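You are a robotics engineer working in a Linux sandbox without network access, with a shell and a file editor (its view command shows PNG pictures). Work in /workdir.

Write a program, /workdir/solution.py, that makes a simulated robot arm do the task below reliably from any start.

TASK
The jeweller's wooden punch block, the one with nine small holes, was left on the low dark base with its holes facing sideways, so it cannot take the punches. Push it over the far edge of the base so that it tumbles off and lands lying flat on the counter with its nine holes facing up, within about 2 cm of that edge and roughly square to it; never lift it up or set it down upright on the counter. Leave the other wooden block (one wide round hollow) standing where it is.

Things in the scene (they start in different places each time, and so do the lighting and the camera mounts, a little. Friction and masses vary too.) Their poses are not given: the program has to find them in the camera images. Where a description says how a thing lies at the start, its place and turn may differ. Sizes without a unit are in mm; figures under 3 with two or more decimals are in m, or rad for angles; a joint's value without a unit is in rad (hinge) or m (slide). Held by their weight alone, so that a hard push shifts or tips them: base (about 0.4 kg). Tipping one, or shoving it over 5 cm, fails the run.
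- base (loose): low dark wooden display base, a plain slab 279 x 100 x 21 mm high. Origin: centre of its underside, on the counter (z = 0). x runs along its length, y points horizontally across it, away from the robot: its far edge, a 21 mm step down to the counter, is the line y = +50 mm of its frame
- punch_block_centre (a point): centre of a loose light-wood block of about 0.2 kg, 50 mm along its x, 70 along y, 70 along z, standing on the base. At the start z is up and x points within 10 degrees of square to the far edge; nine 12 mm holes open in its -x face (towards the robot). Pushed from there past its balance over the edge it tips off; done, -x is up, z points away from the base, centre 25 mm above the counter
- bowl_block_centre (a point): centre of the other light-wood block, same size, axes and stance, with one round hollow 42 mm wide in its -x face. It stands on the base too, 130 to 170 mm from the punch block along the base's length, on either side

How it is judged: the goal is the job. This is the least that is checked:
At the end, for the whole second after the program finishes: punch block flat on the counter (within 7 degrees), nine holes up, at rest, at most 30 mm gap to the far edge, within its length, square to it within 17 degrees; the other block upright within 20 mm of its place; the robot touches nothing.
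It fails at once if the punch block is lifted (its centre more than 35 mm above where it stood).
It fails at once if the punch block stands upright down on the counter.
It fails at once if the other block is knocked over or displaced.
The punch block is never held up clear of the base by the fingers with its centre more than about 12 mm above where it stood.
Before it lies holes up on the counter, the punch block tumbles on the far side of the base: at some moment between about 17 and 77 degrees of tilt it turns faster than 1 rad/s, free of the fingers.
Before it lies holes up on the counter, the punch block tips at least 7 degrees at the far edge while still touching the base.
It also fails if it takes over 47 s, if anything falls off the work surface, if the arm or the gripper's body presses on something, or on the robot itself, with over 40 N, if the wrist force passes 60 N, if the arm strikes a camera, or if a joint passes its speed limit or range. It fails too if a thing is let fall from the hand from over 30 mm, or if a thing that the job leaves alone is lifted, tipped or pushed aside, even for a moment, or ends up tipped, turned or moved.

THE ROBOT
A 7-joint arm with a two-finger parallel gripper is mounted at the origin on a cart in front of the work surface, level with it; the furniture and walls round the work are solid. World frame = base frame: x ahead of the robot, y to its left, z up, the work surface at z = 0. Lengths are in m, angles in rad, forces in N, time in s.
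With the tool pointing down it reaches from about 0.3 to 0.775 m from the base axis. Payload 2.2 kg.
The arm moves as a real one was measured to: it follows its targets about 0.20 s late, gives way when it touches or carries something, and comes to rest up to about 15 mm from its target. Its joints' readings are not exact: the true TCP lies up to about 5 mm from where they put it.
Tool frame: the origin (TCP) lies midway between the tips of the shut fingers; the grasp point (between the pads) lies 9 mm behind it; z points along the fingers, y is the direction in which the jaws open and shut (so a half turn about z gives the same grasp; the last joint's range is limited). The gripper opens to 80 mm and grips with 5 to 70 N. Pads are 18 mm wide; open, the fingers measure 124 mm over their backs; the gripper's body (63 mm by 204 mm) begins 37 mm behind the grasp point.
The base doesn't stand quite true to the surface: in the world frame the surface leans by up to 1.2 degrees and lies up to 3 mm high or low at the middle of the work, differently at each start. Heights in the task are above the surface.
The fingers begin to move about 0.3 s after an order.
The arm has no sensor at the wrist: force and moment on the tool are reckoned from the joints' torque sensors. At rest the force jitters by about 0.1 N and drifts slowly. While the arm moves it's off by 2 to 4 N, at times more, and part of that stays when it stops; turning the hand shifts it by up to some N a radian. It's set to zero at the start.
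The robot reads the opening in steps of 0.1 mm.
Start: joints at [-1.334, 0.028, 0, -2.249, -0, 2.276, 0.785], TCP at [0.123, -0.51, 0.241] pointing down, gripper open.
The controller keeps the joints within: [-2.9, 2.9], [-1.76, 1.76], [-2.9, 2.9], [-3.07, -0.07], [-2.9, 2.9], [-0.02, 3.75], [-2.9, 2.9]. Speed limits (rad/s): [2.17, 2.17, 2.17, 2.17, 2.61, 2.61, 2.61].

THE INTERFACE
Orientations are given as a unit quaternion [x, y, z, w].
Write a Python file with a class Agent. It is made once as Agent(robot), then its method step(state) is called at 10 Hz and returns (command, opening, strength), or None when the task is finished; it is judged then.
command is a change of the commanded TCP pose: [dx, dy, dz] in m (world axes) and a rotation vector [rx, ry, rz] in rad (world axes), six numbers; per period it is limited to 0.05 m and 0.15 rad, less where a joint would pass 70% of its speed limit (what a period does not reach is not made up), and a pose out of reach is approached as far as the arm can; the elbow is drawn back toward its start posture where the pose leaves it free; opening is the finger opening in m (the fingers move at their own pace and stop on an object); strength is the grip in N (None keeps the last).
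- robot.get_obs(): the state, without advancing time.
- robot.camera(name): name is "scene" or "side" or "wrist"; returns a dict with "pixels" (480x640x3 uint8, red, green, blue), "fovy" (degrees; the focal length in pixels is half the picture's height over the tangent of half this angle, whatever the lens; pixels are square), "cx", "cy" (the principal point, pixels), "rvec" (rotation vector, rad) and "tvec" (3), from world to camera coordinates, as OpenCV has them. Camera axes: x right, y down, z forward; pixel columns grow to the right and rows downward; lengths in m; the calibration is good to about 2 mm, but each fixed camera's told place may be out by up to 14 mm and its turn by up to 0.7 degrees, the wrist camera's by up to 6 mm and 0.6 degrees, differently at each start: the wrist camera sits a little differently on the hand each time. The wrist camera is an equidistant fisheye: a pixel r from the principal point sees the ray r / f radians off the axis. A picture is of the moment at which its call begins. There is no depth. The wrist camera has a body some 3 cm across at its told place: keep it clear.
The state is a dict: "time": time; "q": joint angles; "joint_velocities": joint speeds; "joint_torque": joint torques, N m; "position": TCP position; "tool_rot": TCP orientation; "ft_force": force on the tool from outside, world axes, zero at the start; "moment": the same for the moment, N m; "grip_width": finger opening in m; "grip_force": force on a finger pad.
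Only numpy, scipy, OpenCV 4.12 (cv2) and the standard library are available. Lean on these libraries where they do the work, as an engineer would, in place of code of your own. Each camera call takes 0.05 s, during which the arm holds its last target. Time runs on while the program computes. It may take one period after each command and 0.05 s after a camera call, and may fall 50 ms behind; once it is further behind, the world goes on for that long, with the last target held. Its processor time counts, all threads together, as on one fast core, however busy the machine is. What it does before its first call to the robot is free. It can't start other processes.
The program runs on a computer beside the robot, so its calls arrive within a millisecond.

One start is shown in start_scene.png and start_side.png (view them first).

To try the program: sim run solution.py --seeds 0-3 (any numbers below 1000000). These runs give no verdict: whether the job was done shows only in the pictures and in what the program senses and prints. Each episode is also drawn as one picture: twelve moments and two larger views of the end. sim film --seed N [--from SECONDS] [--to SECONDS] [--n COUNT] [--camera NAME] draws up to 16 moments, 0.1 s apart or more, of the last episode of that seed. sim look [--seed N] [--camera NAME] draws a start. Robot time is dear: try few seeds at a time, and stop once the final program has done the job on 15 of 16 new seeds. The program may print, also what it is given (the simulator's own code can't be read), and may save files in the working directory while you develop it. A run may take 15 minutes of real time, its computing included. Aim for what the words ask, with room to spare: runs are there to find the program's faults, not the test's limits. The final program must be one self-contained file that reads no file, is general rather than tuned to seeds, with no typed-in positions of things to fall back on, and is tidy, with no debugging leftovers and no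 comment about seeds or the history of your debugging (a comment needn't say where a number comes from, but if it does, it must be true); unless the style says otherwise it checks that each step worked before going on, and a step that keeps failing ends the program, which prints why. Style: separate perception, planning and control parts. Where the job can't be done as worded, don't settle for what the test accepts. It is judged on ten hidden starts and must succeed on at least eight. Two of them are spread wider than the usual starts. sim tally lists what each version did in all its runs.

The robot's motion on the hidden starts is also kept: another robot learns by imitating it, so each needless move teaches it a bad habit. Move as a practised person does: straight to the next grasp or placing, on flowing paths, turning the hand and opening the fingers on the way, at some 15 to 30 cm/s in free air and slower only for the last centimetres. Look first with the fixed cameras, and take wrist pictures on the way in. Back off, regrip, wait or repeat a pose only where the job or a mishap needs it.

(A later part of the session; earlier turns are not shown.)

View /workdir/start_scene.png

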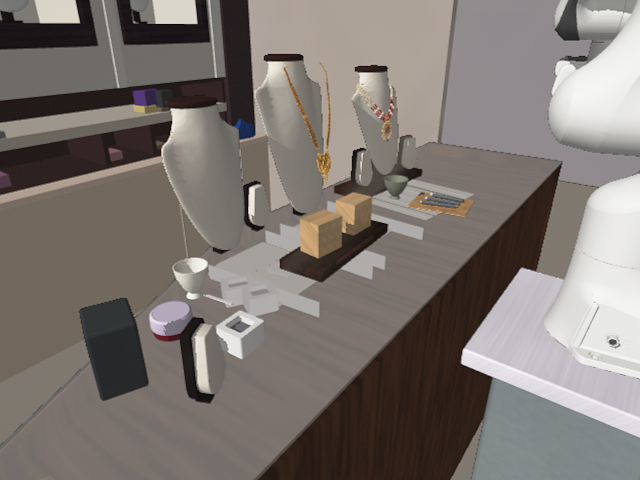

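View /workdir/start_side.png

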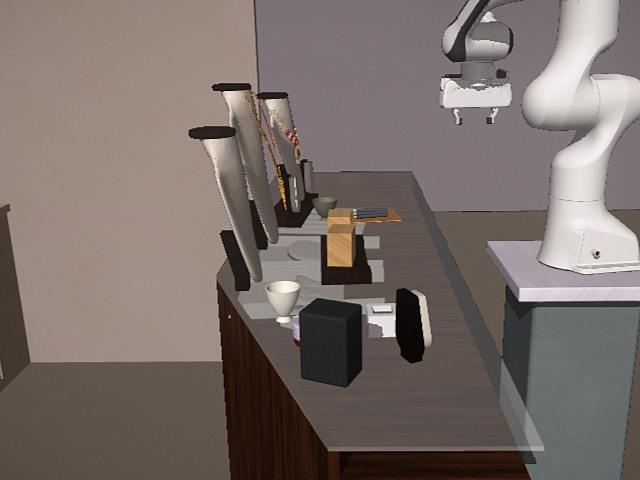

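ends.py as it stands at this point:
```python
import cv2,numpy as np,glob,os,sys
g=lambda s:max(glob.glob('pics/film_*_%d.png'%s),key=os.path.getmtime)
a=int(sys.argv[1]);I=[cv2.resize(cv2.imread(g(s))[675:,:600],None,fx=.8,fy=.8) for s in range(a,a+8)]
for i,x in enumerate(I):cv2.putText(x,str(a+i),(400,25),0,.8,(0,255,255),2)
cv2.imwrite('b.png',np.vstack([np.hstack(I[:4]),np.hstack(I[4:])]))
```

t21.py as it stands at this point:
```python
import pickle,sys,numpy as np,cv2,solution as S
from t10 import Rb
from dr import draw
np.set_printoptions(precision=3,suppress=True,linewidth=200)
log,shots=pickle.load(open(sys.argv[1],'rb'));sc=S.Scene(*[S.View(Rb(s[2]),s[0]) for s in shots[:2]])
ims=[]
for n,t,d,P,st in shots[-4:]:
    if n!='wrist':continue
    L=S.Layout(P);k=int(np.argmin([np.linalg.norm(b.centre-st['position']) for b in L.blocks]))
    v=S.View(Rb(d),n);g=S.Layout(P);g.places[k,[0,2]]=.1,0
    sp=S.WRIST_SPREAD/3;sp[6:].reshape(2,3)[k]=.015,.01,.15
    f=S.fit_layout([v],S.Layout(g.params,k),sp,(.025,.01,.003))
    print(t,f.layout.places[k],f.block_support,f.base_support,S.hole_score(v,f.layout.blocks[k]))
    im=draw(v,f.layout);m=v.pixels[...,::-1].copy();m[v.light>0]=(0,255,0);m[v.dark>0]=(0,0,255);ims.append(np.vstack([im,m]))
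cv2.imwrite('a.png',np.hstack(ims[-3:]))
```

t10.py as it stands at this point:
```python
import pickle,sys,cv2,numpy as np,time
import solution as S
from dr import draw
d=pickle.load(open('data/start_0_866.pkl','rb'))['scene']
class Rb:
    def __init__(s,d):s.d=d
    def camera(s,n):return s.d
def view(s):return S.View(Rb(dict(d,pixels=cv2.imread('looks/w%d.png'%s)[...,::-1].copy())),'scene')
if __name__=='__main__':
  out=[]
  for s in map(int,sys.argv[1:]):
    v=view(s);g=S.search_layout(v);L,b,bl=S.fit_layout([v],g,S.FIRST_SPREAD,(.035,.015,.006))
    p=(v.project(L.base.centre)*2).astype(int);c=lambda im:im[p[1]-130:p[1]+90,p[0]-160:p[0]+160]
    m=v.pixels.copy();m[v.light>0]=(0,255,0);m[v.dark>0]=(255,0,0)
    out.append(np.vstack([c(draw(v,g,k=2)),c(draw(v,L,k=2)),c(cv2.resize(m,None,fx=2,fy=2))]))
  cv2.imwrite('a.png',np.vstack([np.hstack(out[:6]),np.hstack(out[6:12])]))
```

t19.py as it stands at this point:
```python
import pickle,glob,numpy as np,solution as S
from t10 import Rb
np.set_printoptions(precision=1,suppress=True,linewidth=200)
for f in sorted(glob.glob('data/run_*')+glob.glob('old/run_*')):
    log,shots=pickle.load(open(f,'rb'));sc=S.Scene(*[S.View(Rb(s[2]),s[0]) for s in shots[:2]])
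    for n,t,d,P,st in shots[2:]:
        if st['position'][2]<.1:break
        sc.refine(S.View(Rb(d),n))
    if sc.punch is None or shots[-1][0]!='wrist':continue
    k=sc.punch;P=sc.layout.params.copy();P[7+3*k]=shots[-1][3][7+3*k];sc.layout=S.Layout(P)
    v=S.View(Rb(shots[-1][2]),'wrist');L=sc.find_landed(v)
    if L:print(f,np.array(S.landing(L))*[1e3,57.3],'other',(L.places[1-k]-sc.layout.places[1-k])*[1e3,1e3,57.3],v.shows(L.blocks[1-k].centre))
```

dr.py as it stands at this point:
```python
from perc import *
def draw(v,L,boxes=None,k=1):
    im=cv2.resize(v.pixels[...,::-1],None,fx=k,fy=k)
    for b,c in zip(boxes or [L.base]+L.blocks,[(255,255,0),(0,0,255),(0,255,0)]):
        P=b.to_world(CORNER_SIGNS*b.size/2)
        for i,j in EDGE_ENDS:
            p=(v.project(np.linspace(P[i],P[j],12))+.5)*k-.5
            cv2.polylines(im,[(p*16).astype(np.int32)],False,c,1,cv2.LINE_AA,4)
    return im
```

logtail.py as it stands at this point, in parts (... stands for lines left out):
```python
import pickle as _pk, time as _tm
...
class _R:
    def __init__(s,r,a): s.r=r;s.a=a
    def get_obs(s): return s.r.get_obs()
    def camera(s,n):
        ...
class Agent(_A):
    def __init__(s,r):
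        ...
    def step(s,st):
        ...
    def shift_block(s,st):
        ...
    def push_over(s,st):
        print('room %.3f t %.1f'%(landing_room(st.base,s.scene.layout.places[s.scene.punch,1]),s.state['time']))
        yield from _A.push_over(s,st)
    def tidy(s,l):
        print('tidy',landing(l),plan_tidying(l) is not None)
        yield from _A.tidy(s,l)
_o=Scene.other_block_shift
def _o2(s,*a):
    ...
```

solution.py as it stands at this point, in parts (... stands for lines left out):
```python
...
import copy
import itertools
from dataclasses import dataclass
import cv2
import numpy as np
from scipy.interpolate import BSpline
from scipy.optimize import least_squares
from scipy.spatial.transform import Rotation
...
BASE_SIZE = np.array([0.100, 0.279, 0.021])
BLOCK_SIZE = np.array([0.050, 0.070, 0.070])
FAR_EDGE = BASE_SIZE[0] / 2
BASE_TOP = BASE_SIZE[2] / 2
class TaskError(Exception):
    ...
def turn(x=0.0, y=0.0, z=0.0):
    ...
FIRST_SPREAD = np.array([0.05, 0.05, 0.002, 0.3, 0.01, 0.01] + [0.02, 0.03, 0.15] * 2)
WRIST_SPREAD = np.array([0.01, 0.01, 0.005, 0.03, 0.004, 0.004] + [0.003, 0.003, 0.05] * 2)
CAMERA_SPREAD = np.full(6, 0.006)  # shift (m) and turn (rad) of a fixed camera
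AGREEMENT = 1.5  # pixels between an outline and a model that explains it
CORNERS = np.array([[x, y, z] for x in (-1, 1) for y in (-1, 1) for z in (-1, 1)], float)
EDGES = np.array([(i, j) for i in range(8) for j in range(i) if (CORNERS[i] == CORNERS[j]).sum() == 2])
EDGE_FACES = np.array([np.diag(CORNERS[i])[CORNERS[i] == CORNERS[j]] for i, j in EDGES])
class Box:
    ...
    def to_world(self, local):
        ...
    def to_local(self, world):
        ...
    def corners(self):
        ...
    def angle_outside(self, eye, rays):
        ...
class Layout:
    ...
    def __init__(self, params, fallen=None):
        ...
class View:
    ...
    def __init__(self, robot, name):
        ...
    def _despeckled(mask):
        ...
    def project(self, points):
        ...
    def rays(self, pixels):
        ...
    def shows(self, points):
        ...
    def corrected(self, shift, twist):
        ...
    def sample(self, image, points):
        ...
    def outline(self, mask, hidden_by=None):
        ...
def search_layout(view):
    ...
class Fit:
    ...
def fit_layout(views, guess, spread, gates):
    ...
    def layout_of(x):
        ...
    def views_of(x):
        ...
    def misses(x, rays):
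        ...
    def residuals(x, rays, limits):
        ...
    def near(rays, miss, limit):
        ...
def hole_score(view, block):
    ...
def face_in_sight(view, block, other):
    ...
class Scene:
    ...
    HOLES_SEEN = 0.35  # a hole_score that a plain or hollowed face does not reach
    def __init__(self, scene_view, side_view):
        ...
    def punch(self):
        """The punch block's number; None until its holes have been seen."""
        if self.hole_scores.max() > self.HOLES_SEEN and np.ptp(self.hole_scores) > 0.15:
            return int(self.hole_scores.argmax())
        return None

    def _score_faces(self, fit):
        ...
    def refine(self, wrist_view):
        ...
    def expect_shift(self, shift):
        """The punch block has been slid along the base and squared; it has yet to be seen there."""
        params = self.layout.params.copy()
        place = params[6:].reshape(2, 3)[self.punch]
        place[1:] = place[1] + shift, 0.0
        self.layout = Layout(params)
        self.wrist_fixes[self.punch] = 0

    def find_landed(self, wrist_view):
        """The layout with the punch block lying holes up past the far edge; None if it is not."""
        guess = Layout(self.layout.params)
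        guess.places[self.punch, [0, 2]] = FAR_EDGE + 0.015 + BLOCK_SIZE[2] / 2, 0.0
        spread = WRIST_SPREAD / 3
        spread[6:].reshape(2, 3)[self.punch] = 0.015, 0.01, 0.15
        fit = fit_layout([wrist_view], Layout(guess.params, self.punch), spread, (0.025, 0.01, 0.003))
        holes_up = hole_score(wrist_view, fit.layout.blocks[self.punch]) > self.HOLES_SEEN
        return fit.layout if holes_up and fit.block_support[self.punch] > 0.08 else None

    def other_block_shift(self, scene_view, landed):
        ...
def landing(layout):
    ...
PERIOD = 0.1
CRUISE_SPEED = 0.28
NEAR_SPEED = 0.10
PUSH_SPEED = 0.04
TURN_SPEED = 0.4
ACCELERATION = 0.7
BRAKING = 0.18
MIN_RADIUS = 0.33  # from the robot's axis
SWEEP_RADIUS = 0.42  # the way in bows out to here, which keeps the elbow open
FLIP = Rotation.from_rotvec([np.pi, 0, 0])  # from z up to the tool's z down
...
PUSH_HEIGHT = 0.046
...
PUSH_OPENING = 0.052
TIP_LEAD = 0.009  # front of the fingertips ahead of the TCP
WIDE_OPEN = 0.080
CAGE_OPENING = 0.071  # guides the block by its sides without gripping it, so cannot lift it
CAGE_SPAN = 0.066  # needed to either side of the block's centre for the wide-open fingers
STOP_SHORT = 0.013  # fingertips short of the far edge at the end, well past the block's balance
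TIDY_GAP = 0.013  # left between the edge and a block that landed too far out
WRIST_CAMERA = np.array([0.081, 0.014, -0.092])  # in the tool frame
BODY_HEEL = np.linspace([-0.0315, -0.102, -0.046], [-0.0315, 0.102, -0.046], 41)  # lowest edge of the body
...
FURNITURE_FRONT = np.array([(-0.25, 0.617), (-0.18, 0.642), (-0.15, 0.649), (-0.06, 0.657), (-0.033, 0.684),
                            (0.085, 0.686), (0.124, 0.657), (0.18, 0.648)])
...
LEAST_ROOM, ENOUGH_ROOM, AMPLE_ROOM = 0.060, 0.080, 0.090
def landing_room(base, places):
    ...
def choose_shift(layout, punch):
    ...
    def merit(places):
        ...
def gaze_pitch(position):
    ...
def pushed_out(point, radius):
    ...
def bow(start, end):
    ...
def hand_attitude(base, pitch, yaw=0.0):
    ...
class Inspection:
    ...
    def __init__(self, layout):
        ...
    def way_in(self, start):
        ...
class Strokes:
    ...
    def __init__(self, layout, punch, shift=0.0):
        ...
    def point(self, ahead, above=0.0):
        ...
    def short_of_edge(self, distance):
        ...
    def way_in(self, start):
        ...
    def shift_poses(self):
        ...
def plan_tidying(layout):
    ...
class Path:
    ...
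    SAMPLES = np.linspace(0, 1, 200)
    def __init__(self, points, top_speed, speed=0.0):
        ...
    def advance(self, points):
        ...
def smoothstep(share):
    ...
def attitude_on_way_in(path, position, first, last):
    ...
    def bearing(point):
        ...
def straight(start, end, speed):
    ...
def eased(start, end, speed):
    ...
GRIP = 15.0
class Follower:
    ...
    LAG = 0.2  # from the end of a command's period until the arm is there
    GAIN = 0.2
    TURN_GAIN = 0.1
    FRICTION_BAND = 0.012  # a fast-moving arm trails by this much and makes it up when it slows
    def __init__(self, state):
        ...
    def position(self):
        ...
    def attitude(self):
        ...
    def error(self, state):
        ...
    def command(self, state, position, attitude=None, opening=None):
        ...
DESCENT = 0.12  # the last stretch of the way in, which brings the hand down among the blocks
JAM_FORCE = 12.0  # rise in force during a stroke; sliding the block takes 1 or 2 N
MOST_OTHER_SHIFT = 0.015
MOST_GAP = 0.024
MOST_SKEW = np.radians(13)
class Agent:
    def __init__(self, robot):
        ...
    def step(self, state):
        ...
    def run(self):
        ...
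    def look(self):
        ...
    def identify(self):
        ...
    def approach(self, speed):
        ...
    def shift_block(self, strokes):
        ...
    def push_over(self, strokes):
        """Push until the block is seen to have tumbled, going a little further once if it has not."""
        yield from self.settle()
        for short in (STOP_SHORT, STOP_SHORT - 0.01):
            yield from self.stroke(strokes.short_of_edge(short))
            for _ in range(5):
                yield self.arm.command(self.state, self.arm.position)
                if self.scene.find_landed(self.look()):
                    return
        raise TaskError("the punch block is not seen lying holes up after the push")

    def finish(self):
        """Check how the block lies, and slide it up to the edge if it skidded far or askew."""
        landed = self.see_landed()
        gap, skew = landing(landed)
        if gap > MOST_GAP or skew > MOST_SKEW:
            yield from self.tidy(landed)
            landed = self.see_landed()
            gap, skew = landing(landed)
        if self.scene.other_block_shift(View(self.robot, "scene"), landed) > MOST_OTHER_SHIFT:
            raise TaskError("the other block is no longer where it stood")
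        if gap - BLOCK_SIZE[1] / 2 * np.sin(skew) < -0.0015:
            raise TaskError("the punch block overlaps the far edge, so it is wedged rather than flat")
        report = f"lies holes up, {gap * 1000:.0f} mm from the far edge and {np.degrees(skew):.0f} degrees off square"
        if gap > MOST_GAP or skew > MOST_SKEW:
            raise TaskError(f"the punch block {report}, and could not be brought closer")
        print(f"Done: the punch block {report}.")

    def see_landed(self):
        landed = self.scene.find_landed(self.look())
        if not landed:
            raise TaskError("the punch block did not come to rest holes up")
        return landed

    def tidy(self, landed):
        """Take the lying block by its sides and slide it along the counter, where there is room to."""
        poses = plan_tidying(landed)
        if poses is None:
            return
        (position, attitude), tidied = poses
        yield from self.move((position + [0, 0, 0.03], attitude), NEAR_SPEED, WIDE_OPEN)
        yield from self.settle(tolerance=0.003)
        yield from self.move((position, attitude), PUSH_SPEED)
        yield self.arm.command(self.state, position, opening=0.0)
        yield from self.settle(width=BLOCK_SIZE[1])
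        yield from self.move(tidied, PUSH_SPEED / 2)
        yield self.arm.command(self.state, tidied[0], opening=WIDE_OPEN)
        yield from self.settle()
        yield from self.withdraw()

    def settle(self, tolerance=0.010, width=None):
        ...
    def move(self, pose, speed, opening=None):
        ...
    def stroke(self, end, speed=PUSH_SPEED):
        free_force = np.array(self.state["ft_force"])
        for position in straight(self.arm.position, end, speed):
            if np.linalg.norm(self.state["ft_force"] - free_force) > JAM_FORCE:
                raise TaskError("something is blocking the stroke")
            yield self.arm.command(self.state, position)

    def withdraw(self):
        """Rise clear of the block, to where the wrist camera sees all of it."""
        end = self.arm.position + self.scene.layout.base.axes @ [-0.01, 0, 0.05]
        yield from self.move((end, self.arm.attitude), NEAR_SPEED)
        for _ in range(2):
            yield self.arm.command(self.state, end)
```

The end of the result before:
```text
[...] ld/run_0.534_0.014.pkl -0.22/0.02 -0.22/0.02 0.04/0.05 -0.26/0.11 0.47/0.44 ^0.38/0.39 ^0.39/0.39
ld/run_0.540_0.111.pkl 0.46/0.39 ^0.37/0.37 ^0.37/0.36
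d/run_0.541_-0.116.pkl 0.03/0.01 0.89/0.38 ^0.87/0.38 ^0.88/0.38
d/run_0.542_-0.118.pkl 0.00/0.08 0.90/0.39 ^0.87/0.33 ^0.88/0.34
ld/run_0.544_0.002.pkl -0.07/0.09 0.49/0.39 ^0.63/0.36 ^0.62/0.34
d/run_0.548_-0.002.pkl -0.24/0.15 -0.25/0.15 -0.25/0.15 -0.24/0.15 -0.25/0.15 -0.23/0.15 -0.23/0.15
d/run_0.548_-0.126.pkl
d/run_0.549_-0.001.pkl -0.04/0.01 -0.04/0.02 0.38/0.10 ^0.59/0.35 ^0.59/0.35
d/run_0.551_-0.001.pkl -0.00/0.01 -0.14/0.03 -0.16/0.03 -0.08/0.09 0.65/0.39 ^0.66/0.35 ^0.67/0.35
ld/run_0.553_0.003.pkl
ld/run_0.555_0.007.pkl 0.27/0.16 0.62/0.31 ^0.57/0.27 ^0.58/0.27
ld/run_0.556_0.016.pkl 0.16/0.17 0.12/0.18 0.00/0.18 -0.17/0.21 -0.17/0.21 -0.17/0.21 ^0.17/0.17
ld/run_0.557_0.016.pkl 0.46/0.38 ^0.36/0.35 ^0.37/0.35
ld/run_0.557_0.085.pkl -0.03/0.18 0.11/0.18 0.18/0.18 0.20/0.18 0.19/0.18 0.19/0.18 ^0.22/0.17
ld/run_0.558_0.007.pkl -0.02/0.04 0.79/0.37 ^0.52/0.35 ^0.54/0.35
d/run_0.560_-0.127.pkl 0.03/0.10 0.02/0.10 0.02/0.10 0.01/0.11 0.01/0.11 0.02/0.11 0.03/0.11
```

```bash
cd /workdir && python - <<'E'
exec(open('ed.py').read())
rep('''does not reach

''','''does not reach
    HOLES_UP = 0.2  # the same from close above, where each hole is seen from a different side

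''')
rep('''> self.HOLES_SEEN
        return fit.layout if holes_up and fit.block_support[self.punch] > 0.08 else None''','''> self.HOLES_UP
        return fit.layout if holes_up and fit.block_support[self.punch] > 0.22 else None''')
rep('''        if gap > MOST_GAP or skew > MOST_SKEW:
            yield from self.tidy(landed)
''','''        poses = plan_tidying(landed) if gap > MOST_GAP or skew > MOST_SKEW else None
        if poses:
            yield from self.tidy(*poses)
''')
rep('''    def tidy(self, landed):
        """Take the lying block by its sides and slide it along the counter, where there is room to."""
        poses = plan_tidying(landed)
        if poses is None:
            return
        (position, attitude), tidied = poses
''','''    def tidy(self, hold, tidied):
        """Take the lying block by its sides and slide it along the counter."""
        position, attitude = hold
''')
save()
E
python - <<'E'
s=open('/workdir/logtail.py').read()
s=s.replace("""    def tidy(s,l):
        print('tidy',landing(l),plan_tidying(l) is not None)
        yield from _A.tidy(s,l)
""","")
open('/workdir/logtail.py','w').write(s)
E
grep -n "HOLES_UP" solution.py; sim run solution.py --seeds 210-217 && python ends.py 210
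```

View /workdir/b.png

```text
269:    HOLES_UP = 0.2  # the same from close above, where each hole is seen from a different side
322:        holes_up = hole_score(wrist_view, fit.layout.blocks[self.punch]) > self.HOLES_UP
seed 210: ran (8.63 s, 0.13 s of it while the program computed)
  peaks (forces smoothed over 0.04 s; joint_speed as a share of its limit): {'wrist_N': 1.85, 'joint_speed': 0.44}
  printed:
    Done: the punch block lies holes up, 16 mm from the far edge and 2 degrees off square.
seed 211: ran (7.92 s, 0.12 s of it while the program computed)
  peaks (forces smoothed over 0.04 s; joint_speed as a share of its limit): {'wrist_N': 1.41, 'joint_speed': 0.39}
  printed:
    Done: the punch block lies holes up, 14 mm from the far edge and 8 degrees off square.
seed 212: ran (7.9 s, 0.15 s of it while the program computed)
  peaks (forces smoothed over 0.04 s; joint_speed as a share of its limit): {'wrist_N': 1.47, 'joint_speed': 0.4}
  printed:
    Done: the punch block lies holes up, 21 mm from the far edge and 3 degrees off square.
seed 213: ran (8.82 s, 0.12 s of it while the program computed)
  peaks (forces smoothed over 0.04 s; joint_speed as a share of its limit): {'wrist_N': 2.02, 'joint_speed': 0.55}
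  printed:
    Done: the punch block lies holes up, 16 mm from the far edge and 10 degrees off square.
seed 214: ran (7.82 s, 0.12 s of it while the program computed)
  peaks (forces smoothed over 0.04 s; joint_speed as a share of its limit): {'wrist_N': 2.0, 'joint_speed': 0.49}
  printed:
    Done: the punch block lies holes up, 7 mm from the far edge and 6 degrees off square.
seed 215: ran (12.6 s, 0.15 s of it while the program computed)
  peaks (forces smoothed over 0.04 s; joint_speed as a share of its limit): {'wrist_N': 2.46, 'joint_speed': 0.39}
  printed:
    Stopped: the punch block lies holes up, 37 mm from the far edge and 2 degrees off square, and could not be brought closer.
seed 216: ran (7.98 s, 0.13 s of it while the program computed)
  peaks (forces smoothed over 0.04 s; joint_speed as a share of its limit): {'wrist_N': 1.46, 'joint_speed': 0.4}
  printed:
    Done: the punch block lies holes up, 13 mm from the far edge and 11 degrees off square.
seed 217: ran (8.25 s, 0.15 s of it while the program computed)
  peaks (forces smoothed over 0.04 s; joint_speed as a share of its limit): {'wrist_N': 1.43, 'joint_speed': 0.38}
  printed:
    Done: the punch block lies holes up, 23 mm from the far edge and 7 degrees off square.
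seed 210 drawn, picture: /workdir/pics/film_73_210.png
seed 211 drawn, picture: /workdir/pics/film_73_211.png
seed 212 drawn, picture: /workdir/pics/film_73_212.png
seed 213 drawn, picture: /workdir/pics/film_73_213.png
seed 214 drawn, picture: /workdir/pics/film_73_214.png
seed 215 drawn, picture: /workdir/pics/film_73_215.png
seed 216 drawn, picture: /workdir/pics/film_73_216.png
seed 217 drawn, picture: /workdir/pics/film_73_217.png
8 run
```

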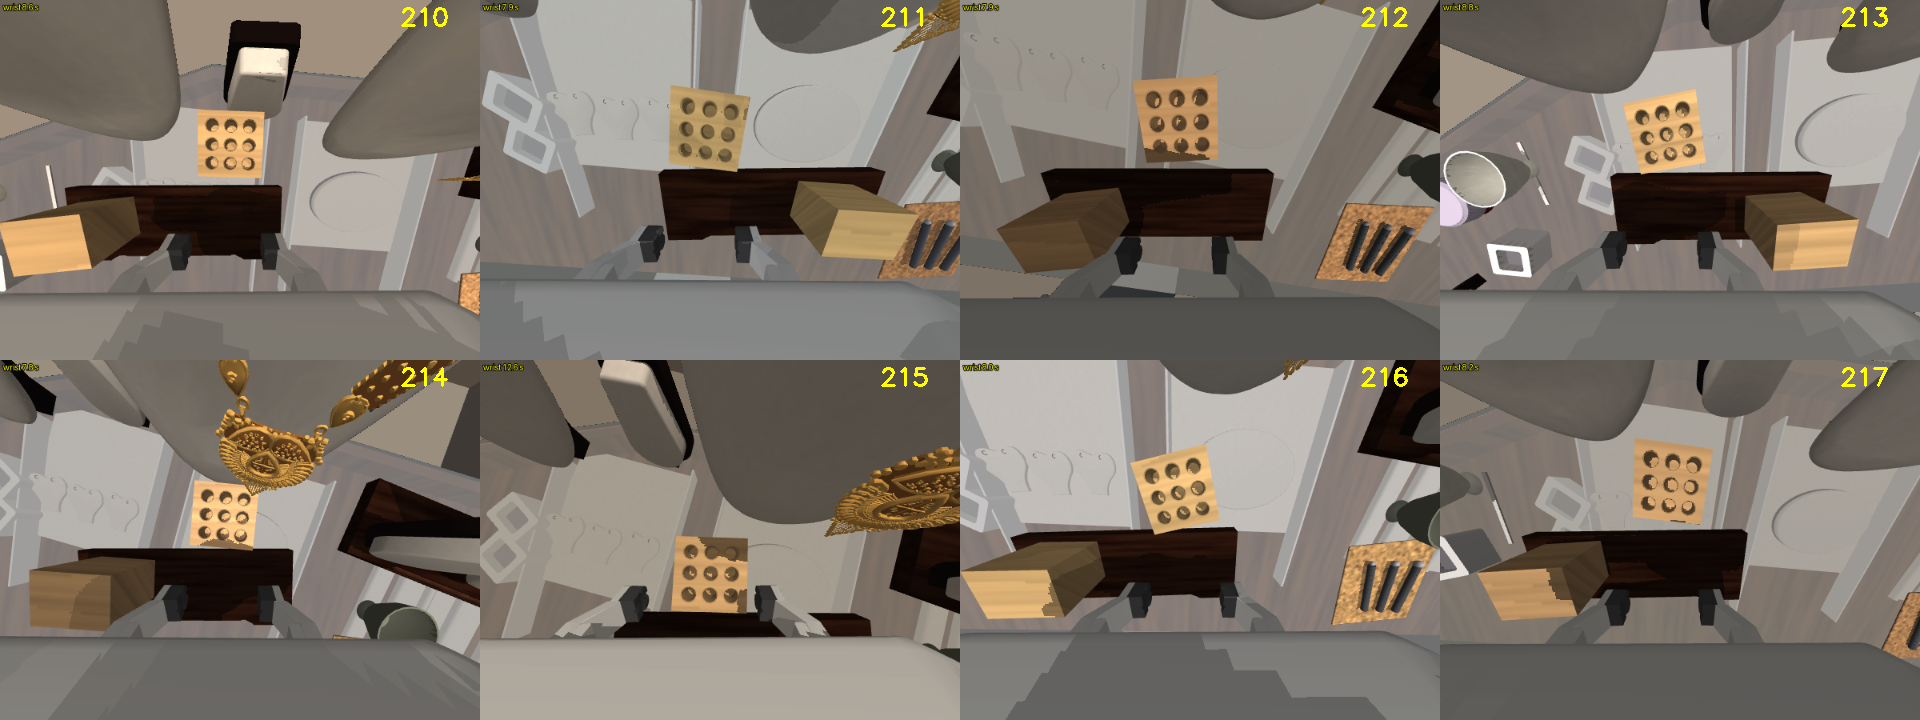

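```bash
cd /workdir && cat solution.py logtail.py > dev.py && sim run dev.py --seeds 215 && f=$(ls -t data/run_*|head -1) && python t21.py $f; sim tally | tail -8
```

View /workdir/a.png

View /workdir/pics/film_73_215.png

```text
seed 215: ran (12.65 s, 0.15 s of it while the program computed)
  peaks (forces smoothed over 0.04 s; joint_speed as a share of its limit): {'wrist_N': 2.46, 'joint_speed': 0.39}
  printed:
    first [0.486, -0.101, 0.002, 0.265, 0.006, 0.004, 0.003, -0.073, -0.084, 0.011, 0.05, -0.046] [0.   0.75]
    room 0.129 t 3.6
    other 0.0066
    Stopped: the punch block lies holes up, 37 mm from the far edge and 2 degrees off square, and could not be brought closer.
    0.488_-0.131 [0.488, -0.131, 0.002, 0.27, -0.015, 0.025, 0.004, -0.083, -0.066, 0.012, 0.043, -0.056] edge [ 0.525 -0.076] evid [0.08 0.94] fixes [4 4] cpu 0.103 q3 0.49 q5 0.21 q4 -2.83
seed 215 drawn, picture: /workdir/pics/film_74_215.png
1 run
6.15 [ 0.11   0.04  -0.105] [0.271 0.387] 0.3753626574722022 0.6174784283007448
11.2 [ 0.122  0.038 -0.036] [0.    0.402] 0.22322472715007474 0.6761801931626046
11.2 [ 0.118  0.028 -0.134] [0.    0.398] 0.06404299395968795 0.6636107643781191
version 8, dev.py: 8 runs, on seeds 104,111,115-116,142,146,162-163; peak wrist force 2 N, highest fall 2 mm, largest shift of a thing to be left alone 0 mm
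version 9, dev.py: 6 runs, on seeds 1,106,115-116,142,165; peak wrist force 6 N, highest fall 2 mm, largest shift of a thing to be left alone 0 mm
version 10, dev.py: 6 runs, on seeds 107,117,130,145,151,159; peak wrist force 6 N, highest fall 2 mm, largest shift of a thing to be left alone 29 mm
version 11, dev.py: 4 runs, on seeds 101,117,130,159; peak wrist force 5 N, highest fall 0 mm, largest shift of a thing to be left alone 1 mm
version 12, solution.py: 8 runs, on seeds 200-207; peak wrist force 3 N, highest fall 2 mm, largest shift of a thing to be left alone 0 mm
version 13, dev.py: 3 runs, on seeds 200-201,203; peak wrist force 3 N, highest fall 1 mm, largest shift of a thing to be left alone 0 mm
version 14, solution.py as it stands: 8 runs, on seeds 210-217; peak wrist force 2 N, highest fall 1 mm, largest shift of a thing to be left alone 0 mm
version 15, dev.py: 1 runs, on seeds 215; peak wrist force 2 N, highest fall 1 mm, largest shift of a thing to be left alone 0 mm
```

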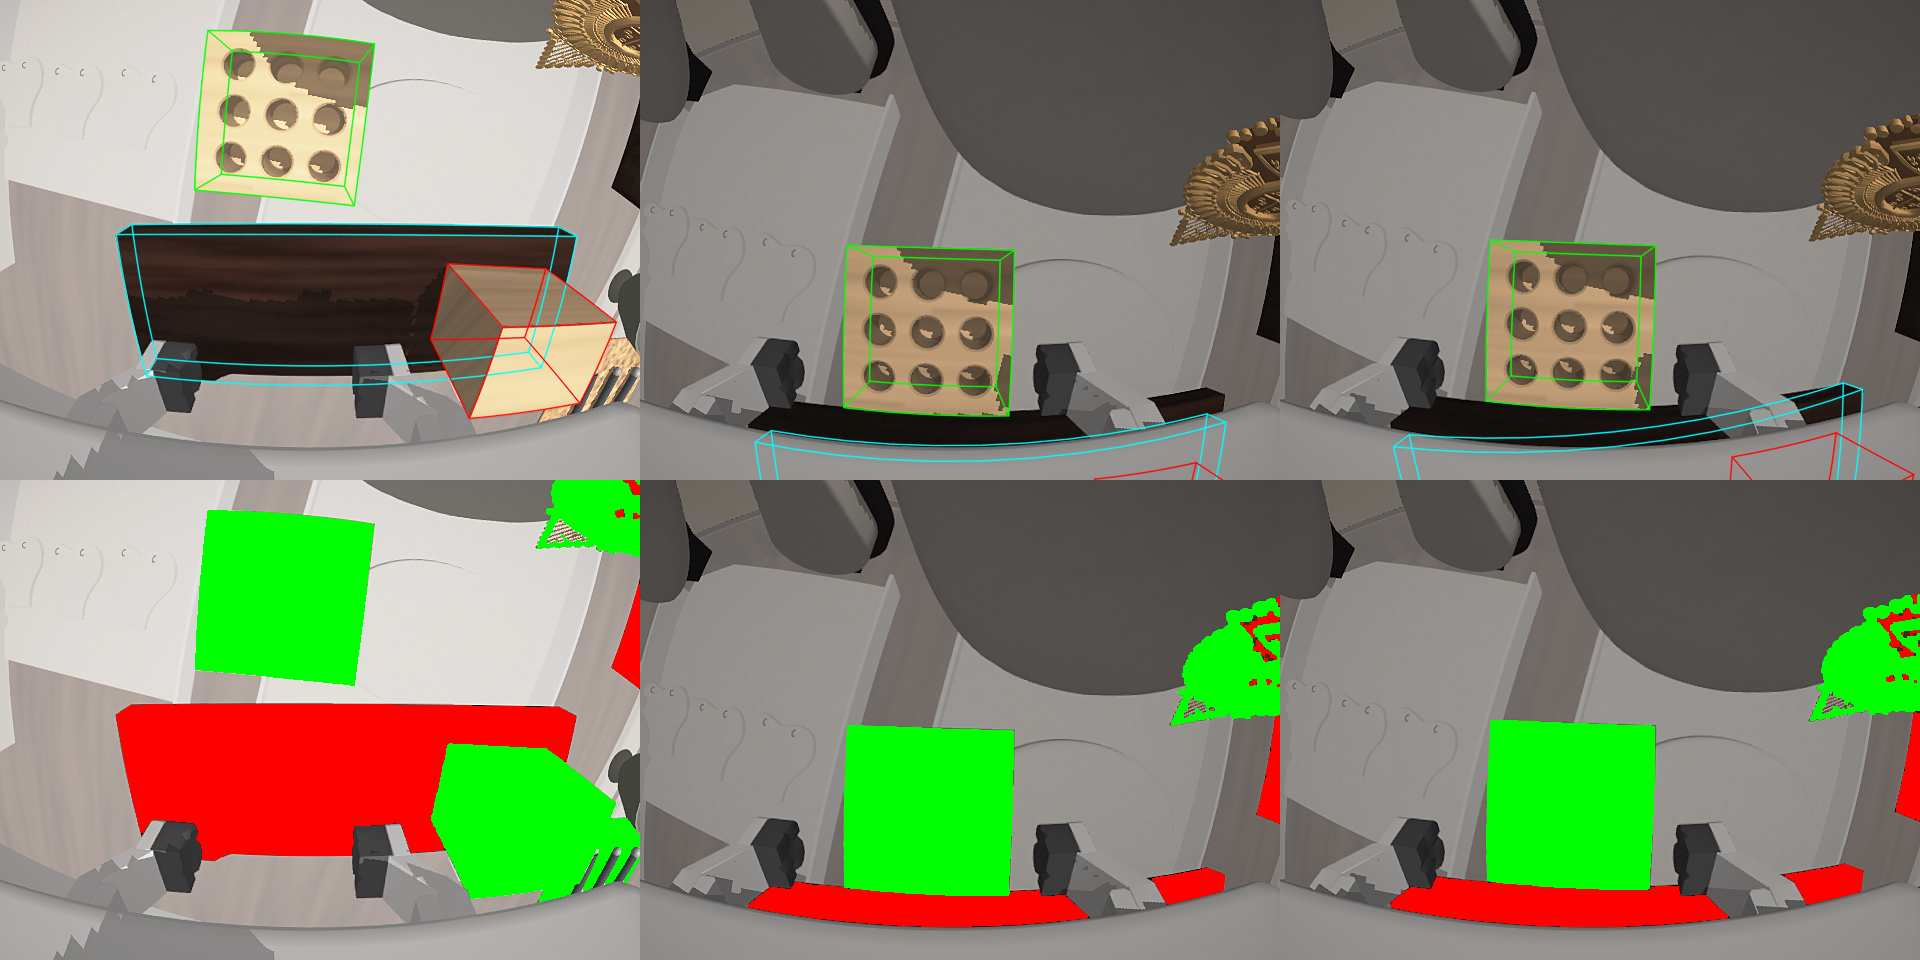

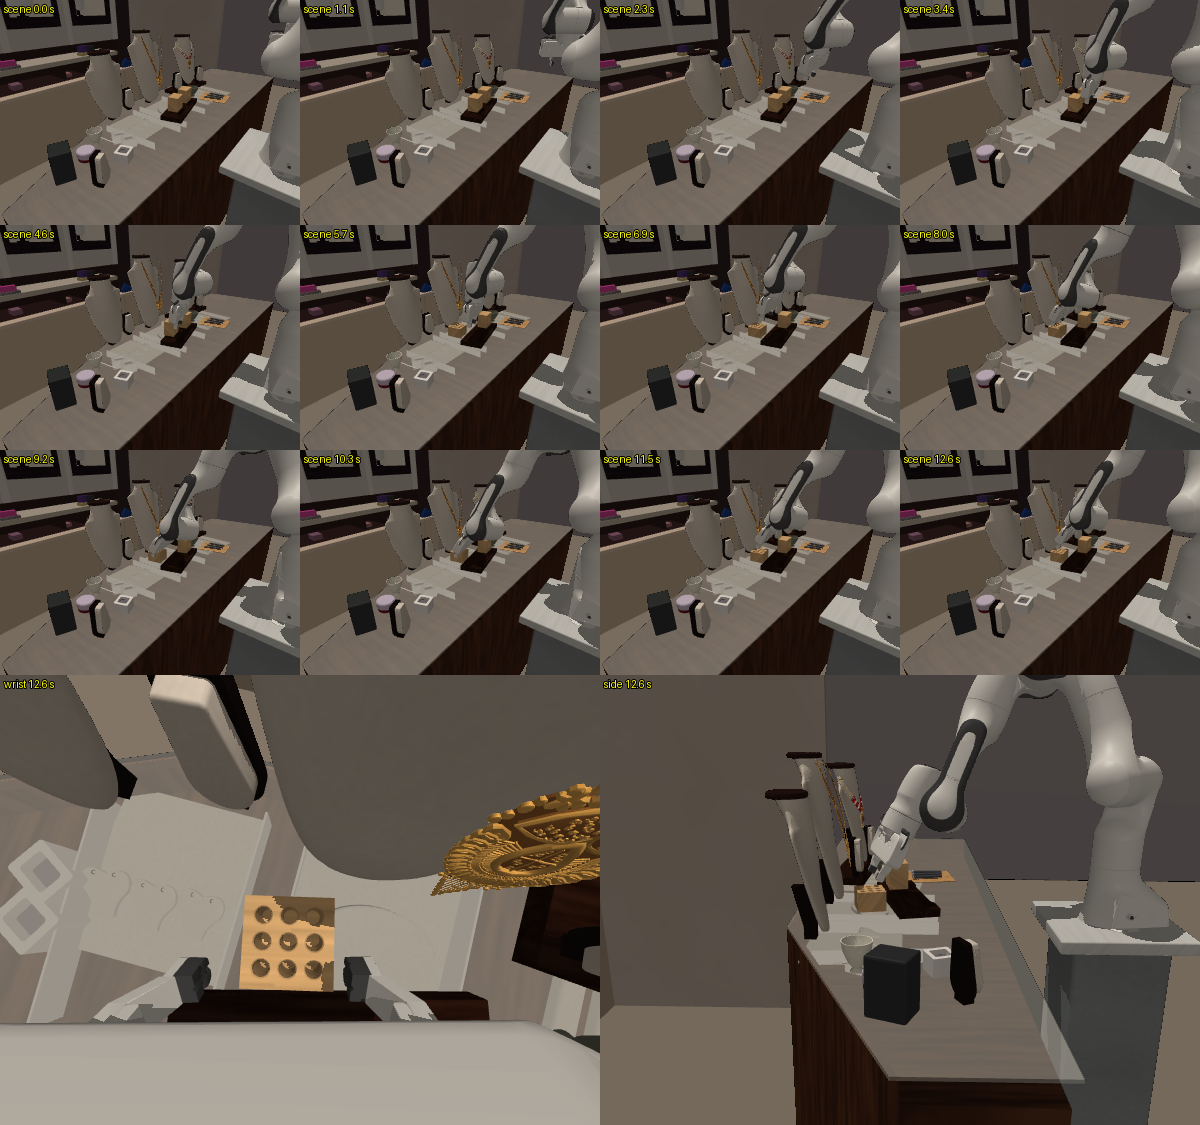

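```bash
cd /workdir && cat > t23.py <<'E'
import pickle,glob,numpy as np,cv2,solution as S
from t10 import Rb
A=[]
for f in sorted(glob.glob('data/run_*')+glob.glob('old/run_*')):
    log,shots=pickle.load(open(f,'rb'));W=[s for s in shots if s[0]=='wrist']
    if len(W)<4:continue
    g=np.median([np.abs(cv2.Sobel(s[2]['pixels'].mean(2),cv2.CV_64F,0,1)) for s in W],axis=0);v=S.View(Rb(W[0][2]),'wrist');o=[]
    for c in (270,320):
        r=400+g[400:478,c-4:c+4].mean(1).argmax();ray=v.rays(np.array([[c,r]],float))[0];o.append(np.degrees(np.arctan2(ray[1],ray[2])))
    A.append(o[0])
print(np.sort(A).round(1))
E
python t23.py; python t19.py > before.txt
```

```text
[29.  29.6 29.6 29.7 29.7 29.7 29.9 29.9 29.9 30.2 30.2 30.4 30.7 30.7
 30.8 30.8 31.3 31.6 31.7 32.1 32.5 32.7 32.8 33.1 33.1 33.4 34.5 34.5
 34.5 34.7 35.  35.2 35.3 35.3 35.3 35.3 35.8 35.8 35.8 35.8 35.8 35.8
 35.8 35.8 36.1 36.1 36.1]
```

```bash
cd /workdir && python - <<'E'
exec(open('ed.py').read())
rep('''    def find_landed(self, wrist_view):
        """The layout with the punch block lying holes up past the far edge; None if it is not."""
        guess = Layout(self.layout.params)
''','''    def find_landed(self, wrist_view, known=None):
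        """The layout with the punch block lying holes up past the far edge; None if it is not.

        For a view in which the hand hides the base, all else is taken from a known layout.
        """
        guess = Layout((known or self.layout).params)
''')
rep("spread = WRIST_SPREAD / 3\n","spread = np.zeros_like(WRIST_SPREAD) if known else WRIST_SPREAD / 3\n")
rep('''(*poses)
            landed = self.see_landed()''','''(*poses)
            landed = self.see_landed(known=landed)''')
rep('''    def see_landed(self):
        landed = self.scene.find_landed(self.look())''','''    def see_landed(self, known=None):
        landed = self.scene.find_landed(self.look(), known)''')
rep('''        yield from self.settle()
        yield from self.withdraw()
''','''        yield from self.settle()
        yield from self.withdraw(back=0.0)
''')
rep("def withdraw(self):","def withdraw(self, back=0.01):")
rep("[-0.01, 0, 0.05]","[-back, 0, 0.05]")
save()
E
python t19.py > after.txt; diff before.txt after.txt && echo same
python - <<'E'
import pickle,numpy as np,solution as S
from t10 import Rb
for f in ['data/run_0.488_-0.131.pkl','old/run_0.462_-0.046.pkl']:
    log,shots=pickle.load(open(f,'rb'));sc=S.Scene(*[S.View(Rb(s[2]),s[0]) for s in shots[:2]])
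    W=[s for s in shots if s[0]=='wrist'];sc.layout=S.Layout(W[-1][3]);k=int(np.argmin([np.linalg.norm(b.centre-W[-1][4]['position']) for b in sc.layout.blocks]));sc.hole_scores=np.eye(2)[k]
    a=sc.find_landed(S.View(Rb(W[-3][2]),'wrist'));b=sc.find_landed(S.View(Rb(W[-2][2]),'wrist'),a);c=sc.find_landed(S.View(Rb(W[-2][2]),'wrist'))
    print(S.landing(a),S.landing(b),S.landing(c))
E
sim run solution.py --seeds 220-227 && python ends.py 220
```

View /workdir/b.png

```text
same
(np.float64(0.025303819101494263), np.float64(0.10454963835110198)) (np.float64(0.01696041534571653), np.float64(0.025642065858414095)) (np.float64(0.03679348891624683), np.float64(0.03553928169942766))
(np.float64(0.025947003390080117), np.float64(0.05223181707550602)) (np.float64(0.02366196670920527), np.float64(0.025598714115565604)) (np.float64(0.01697376959391937), np.float64(0.05747632733376931))
seed 220: ran (8.12 s, 0.12 s of it while the program computed)
  peaks (forces smoothed over 0.04 s; joint_speed as a share of its limit): {'wrist_N': 1.44, 'joint_speed': 0.42}
  printed:
    Done: the punch block lies holes up, 21 mm from the far edge and 6 degrees off square.
seed 221: ran (8.04 s, 0.14 s of it while the program computed)
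  peaks (forces smoothed over 0.04 s; joint_speed as a share of its limit): {'wrist_N': 2.35, 'joint_speed': 0.4}
  printed:
    Done: the punch block lies holes up, 19 mm from the far edge and 7 degrees off square.
seed 222: ran (8.96 s, 0.16 s of it while the program computed)
  peaks (forces smoothed over 0.04 s; joint_speed as a share of its limit): {'wrist_N': 4.32, 'joint_speed': 0.64}
  printed:
    Done: the punch block lies holes up, 12 mm from the far edge and 1 degrees off square.
seed 223: ran (8.4 s, 0.15 s of it while the program computed)
  peaks (forces smoothed over 0.04 s; joint_speed as a share of its limit): {'wrist_N': 1.46, 'joint_speed': 0.53}
  printed:
    Done: the punch block lies holes up, 16 mm from the far edge and 12 degrees off square.
seed 224: ran (8.37 s, 0.12 s of it while the program computed)
  peaks (forces smoothed over 0.04 s; joint_speed as a share of its limit): {'wrist_N': 2.09, 'joint_speed': 0.62}
  printed:
    Done: the punch block lies holes up, 16 mm from the far edge and 4 degrees off square.
seed 225: ran (8.36 s, 0.11 s of it while the program computed)
  peaks (forces smoothed over 0.04 s; joint_speed as a share of its limit): {'wrist_N': 1.42, 'joint_speed': 0.61}
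  printed:
    Done: the punch block lies holes up, 19 mm from the far edge and 9 degrees off square.
seed 226: ran (8.38 s, 0.13 s of it while the program computed)
  peaks (forces smoothed over 0.04 s; joint_speed as a share of its limit): {'wrist_N': 1.45, 'joint_speed': 0.39}
  printed:
    Done: the punch block lies holes up, 17 mm from the far edge and 5 degrees off square.
seed 227: ran (8.02 s, 0.17 s of it while the program computed)
  peaks (forces smoothed over 0.04 s; joint_speed as a share of its limit): {'wrist_N': 1.46, 'joint_speed': 0.41}
  printed:
    Done: the punch block lies holes up, 23 mm from the far edge and 6 degrees off square.
seed 220 drawn, picture: /workdir/pics/film_82_220.png
seed 221 drawn, picture: /workdir/pics/film_82_221.png
seed 222 drawn, picture: /workdir/pics/film_82_222.png
seed 223 drawn, picture: /workdir/pics/film_82_223.png
seed 224 drawn, picture: /workdir/pics/film_82_224.png
seed 225 drawn, picture: /workdir/pics/film_82_225.png
seed 226 drawn, picture: /workdir/pics/film_82_226.png
seed 227 drawn, picture: /workdir/pics/film_82_227.png
8 run
```

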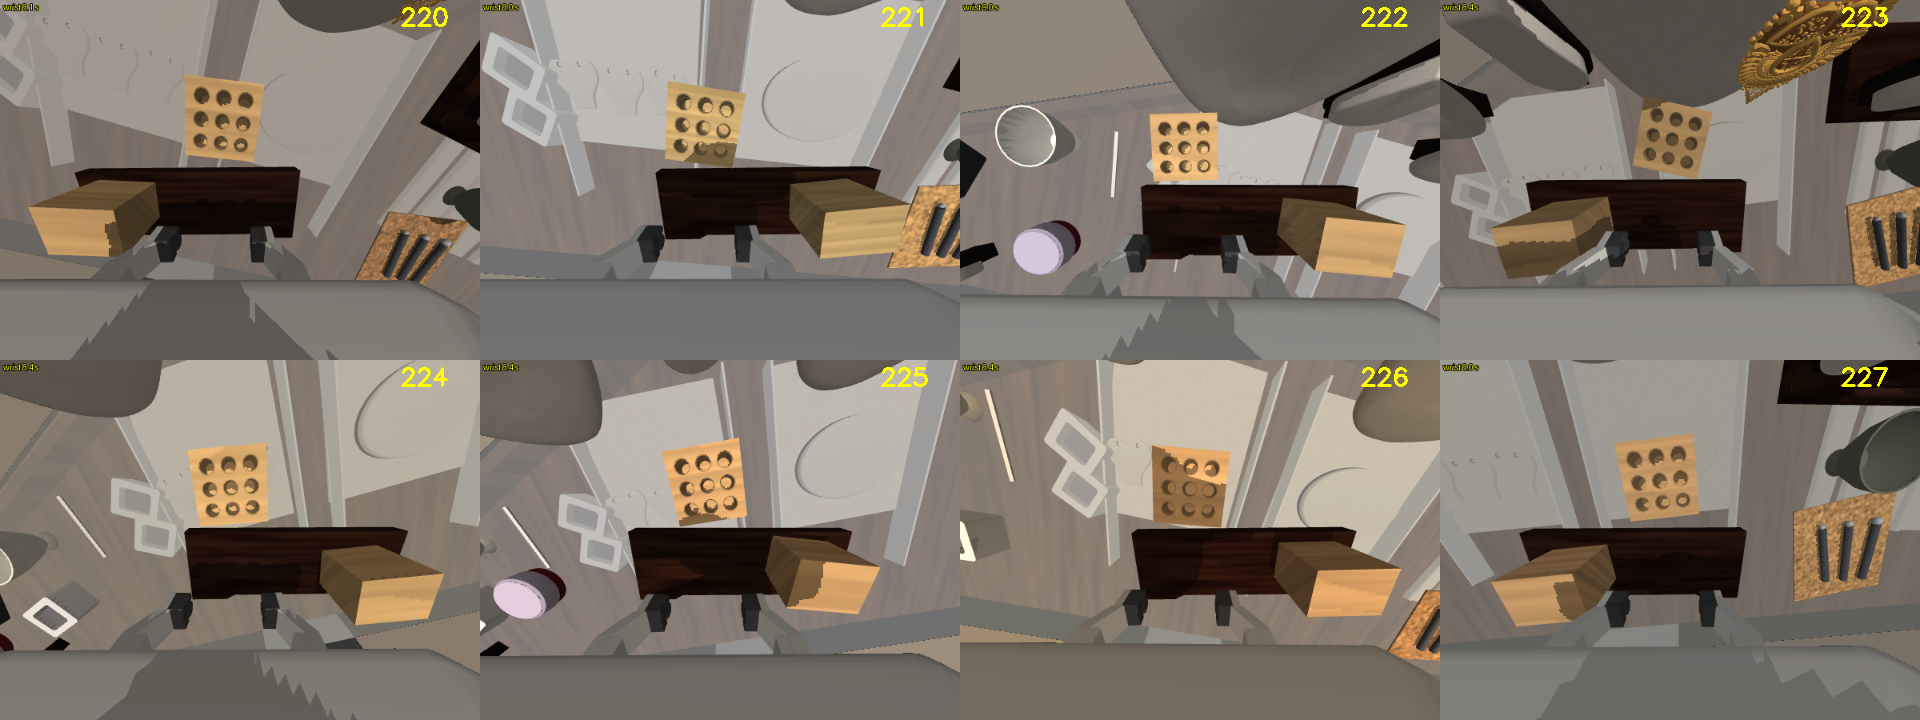

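```bash
cd /workdir && cat > t24.py <<'E'
import pickle,numpy as np,cv2,solution as S
from t10 import Rb
from dr import draw
rows=[]
for f in ['data/run_0.488_-0.131.pkl','old/run_0.462_-0.046.pkl']:
    log,shots=pickle.load(open(f,'rb'));sc=S.Scene(*[S.View(Rb(s[2]),s[0]) for s in shots[:2]])
    W=[s for s in shots if s[0]=='wrist'];sc.layout=S.Layout(W[-1][3]);k=int(np.argmin([np.linalg.norm(b.centre-W[-1][4]['position']) for b in sc.layout.blocks]));sc.hole_scores=np.eye(2)[k]
    v0,v=S.View(Rb(W[-3][2]),'wrist'),S.View(Rb(W[-2][2]),'wrist')
    a=sc.find_landed(v0);b=sc.find_landed(v,a);c=sc.find_landed(v)
    rows.append(np.hstack([draw(v0,a),draw(v,b),draw(v,c)]))
    for l in log:
        if l[0]['time']>W[-3][1]: print('%.1f'%l[0]['time'],(a.base.to_local(l[0]['position'])*1e3).round(1),(a.base.to_local(l[1])*1e3).round(1),round(l[0]['grip_width']*1e3,1)) if l[0]['grip_width']<.078 and l[0]['grip_width']>.068 else 0
cv2.imwrite('a.png',np.vstack(rows))
E
python t24.py
```

View /workdir/a.png

```text
6.8 [46.5 44.2 98.9] [82.4 42.  71.3] 77.1
9.1 [111.2  39.1  25.3] [110.3  40.3  26.5] 73.8
9.2 [111.5  39.8  25.3] [109.6  40.3  26.5] 69.9
9.3 [111.7  39.8  25.3] [107.9  40.3  26.5] 69.9
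9.4 [111.8  39.8  25.4] [105.5  40.3  26.5] 69.9
9.5 [112.1  40.1  25.5] [102.8  40.3  26.5] 69.9
9.6 [112.4  40.3  25.6] [100.4  40.3  26.5] 69.9
9.7 [112.4  40.4  25.8] [98.7 40.3 26.5] 69.9
9.8 [111.   39.8  25.8] [98.  40.3 26.5] 69.9
9.9 [108.3  38.6  25.7] [98.  40.3 26.5] 69.9
10.0 [105.1  37.2  25.6] [98.  40.3 26.5] 69.9
10.1 [103.   36.5  25.5] [98.  40.3 26.5] 69.9
10.2 [102.1  36.6  25.4] [98.  40.3 26.5] 69.9
10.3 [101.2  37.5  24.9] [98.  40.3 26.5] 76.1
7.5 [ 37.   38.9 100.7] [83.6 38.4 72. ] 77.1
9.7 [111.1  37.4  25.8] [110.9  37.5  26.5] 73.8
9.8 [111.4  37.4  25.9] [110.2  37.5  26.5] 69.8
9.9 [111.5  37.4  25.9] [108.4  37.5  26.5] 69.8
10.0 [111.6  37.4  26. ] [105.9  37.5  26.5] 69.8
10.1 [111.8  37.5  26. ] [103.1  37.5  26.5] 69.8
10.2 [112.   37.5  25.9] [100.6  37.5  26.5] 69.8
10.3 [111.9  37.5  25.9] [98.7 37.5 26.5] 69.8
10.4 [111.9  37.6  25.8] [98.  37.5 26.5] 69.8
10.5 [111.8  37.7  25.8] [98.  37.5 26.5] 69.8
10.6 [111.5  37.8  25.8] [98.  37.5 26.5] 69.8
10.7 [111.  38.  26.] [98.  37.5 26.5] 69.8
10.8 [109.9  38.   26.1] [98.  37.5 26.5] 69.8
10.9 [105.   38.   23.6] [98.  37.5 26.5] 76.1
```

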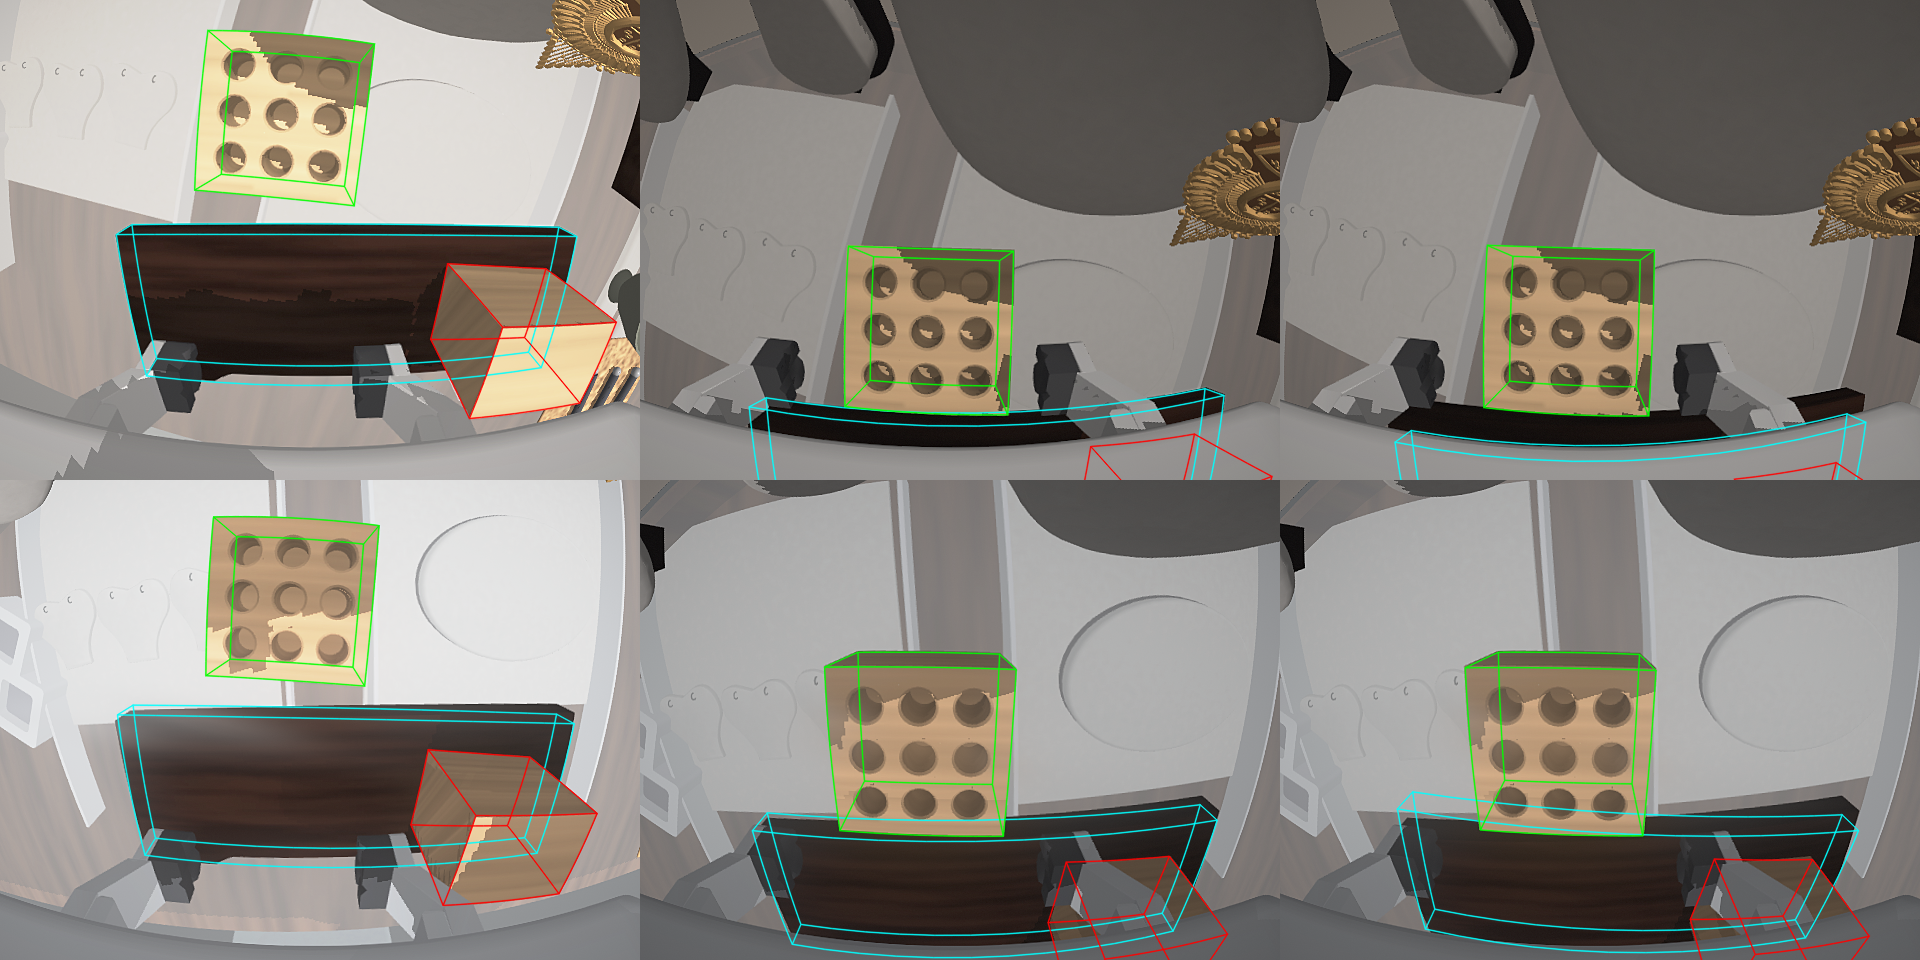

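```bash
cd /workdir && python - <<'E'
exec(open('ed.py').read())
rep('''        yield from self.move(tidied, PUSH_SPEED / 2)
''','''        yield from self.move(tidied, PUSH_SPEED / 2)
        yield from self.settle(tolerance=0.005, width=BLOCK_SIZE[1])
''')
save()
E
cat solution.py logtail.py > dev.py; sim run dev.py --seeds 106,215,200; sim tally | tail -1; ls -t data/run_* | head -3
```

```text
seed 106: ran (13.02 s, 0.12 s of it while the program computed)
  peaks (forces smoothed over 0.04 s; joint_speed as a share of its limit): {'wrist_N': 5.58, 'joint_speed': 0.39}
  printed:
    first [0.46, -0.051, 0.001, -0.019, 0.008, -0.001, 0.002, -0.074, -0.195, 0.002, 0.032, -0.258] [0.02 0.84]
    room 0.168 t 3.8
    other 0.0023
    Done: the punch block lies holes up, 16 mm from the far edge and 1 degrees off square.
    0.462_-0.046 [0.462, -0.046, 0.003, -0.008, 0.012, -0.017, 0.0, -0.071, -0.105, 0.002, 0.032, -0.225] edge [ 0.512 -0.015] evid [0.06 0.84] fixes [6 4] cpu 0.068 q3 0.45 q5 0.26 q4 -2.91
seed 215: ran (13.15 s, 0.15 s of it while the program computed)
  peaks (forces smoothed over 0.04 s; joint_speed as a share of its limit): {'wrist_N': 2.46, 'joint_speed': 0.39}
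  printed:
    first [0.486, -0.101, 0.002, 0.265, 0.006, 0.004, 0.003, -0.073, -0.084, 0.011, 0.05, -0.046] [0.   0.75]
    room 0.129 t 3.6
    other 0.0070
    Done: the punch block lies holes up, 16 mm from the far edge and 1 degrees off square.
    0.488_-0.131 [0.488, -0.131, 0.002, 0.27, -0.015, 0.025, 0.004, -0.083, -0.066, 0.012, 0.043, -0.056] edge [ 0.525 -0.076] evid [0.08 0.94] fixes [4 4] cpu 0.066 q3 0.48 q5 0.21 q4 -2.83
seed 200: ran (13.92 s, 0.12 s of it while the program computed)
  peaks (forces smoothed over 0.04 s; joint_speed as a share of its limit): {'wrist_N': 4.02, 'joint_speed': 0.59}
  printed:
    first [0.474, -0.006, 0.001, -0.224, 0.002, -0.005, 0.007, -0.068, -0.06, -0.002, 0.055, -0.095] [0.   0.85]
    room 0.140 t 4.0
    other 0.0008
    Done: the punch block lies holes up, 11 mm from the far edge and 0 degrees off square.
    0.484_-0.004 [0.484, -0.004, 0.002, -0.195, 0.006, -0.025, 0.006, -0.065, -0.064, -0.002, 0.055, -0.08] edge [0.544 0.041] evid [0.02 0.85] fixes [6 5] cpu 0.068 q3 0.58 q5 0.36 q4 -2.87
seed 106 drawn, picture: /workdir/pics/film_85_106.png
seed 200 drawn, picture: /workdir/pics/film_85_200.png
seed 215 drawn, picture: /workdir/pics/film_85_215.png
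3 run
The program as it stands hasn't run.
data/run_0.484_-0.004.pkl
data/run_0.462_-0.046.pkl
data/run_0.488_-0.131.pkl
```

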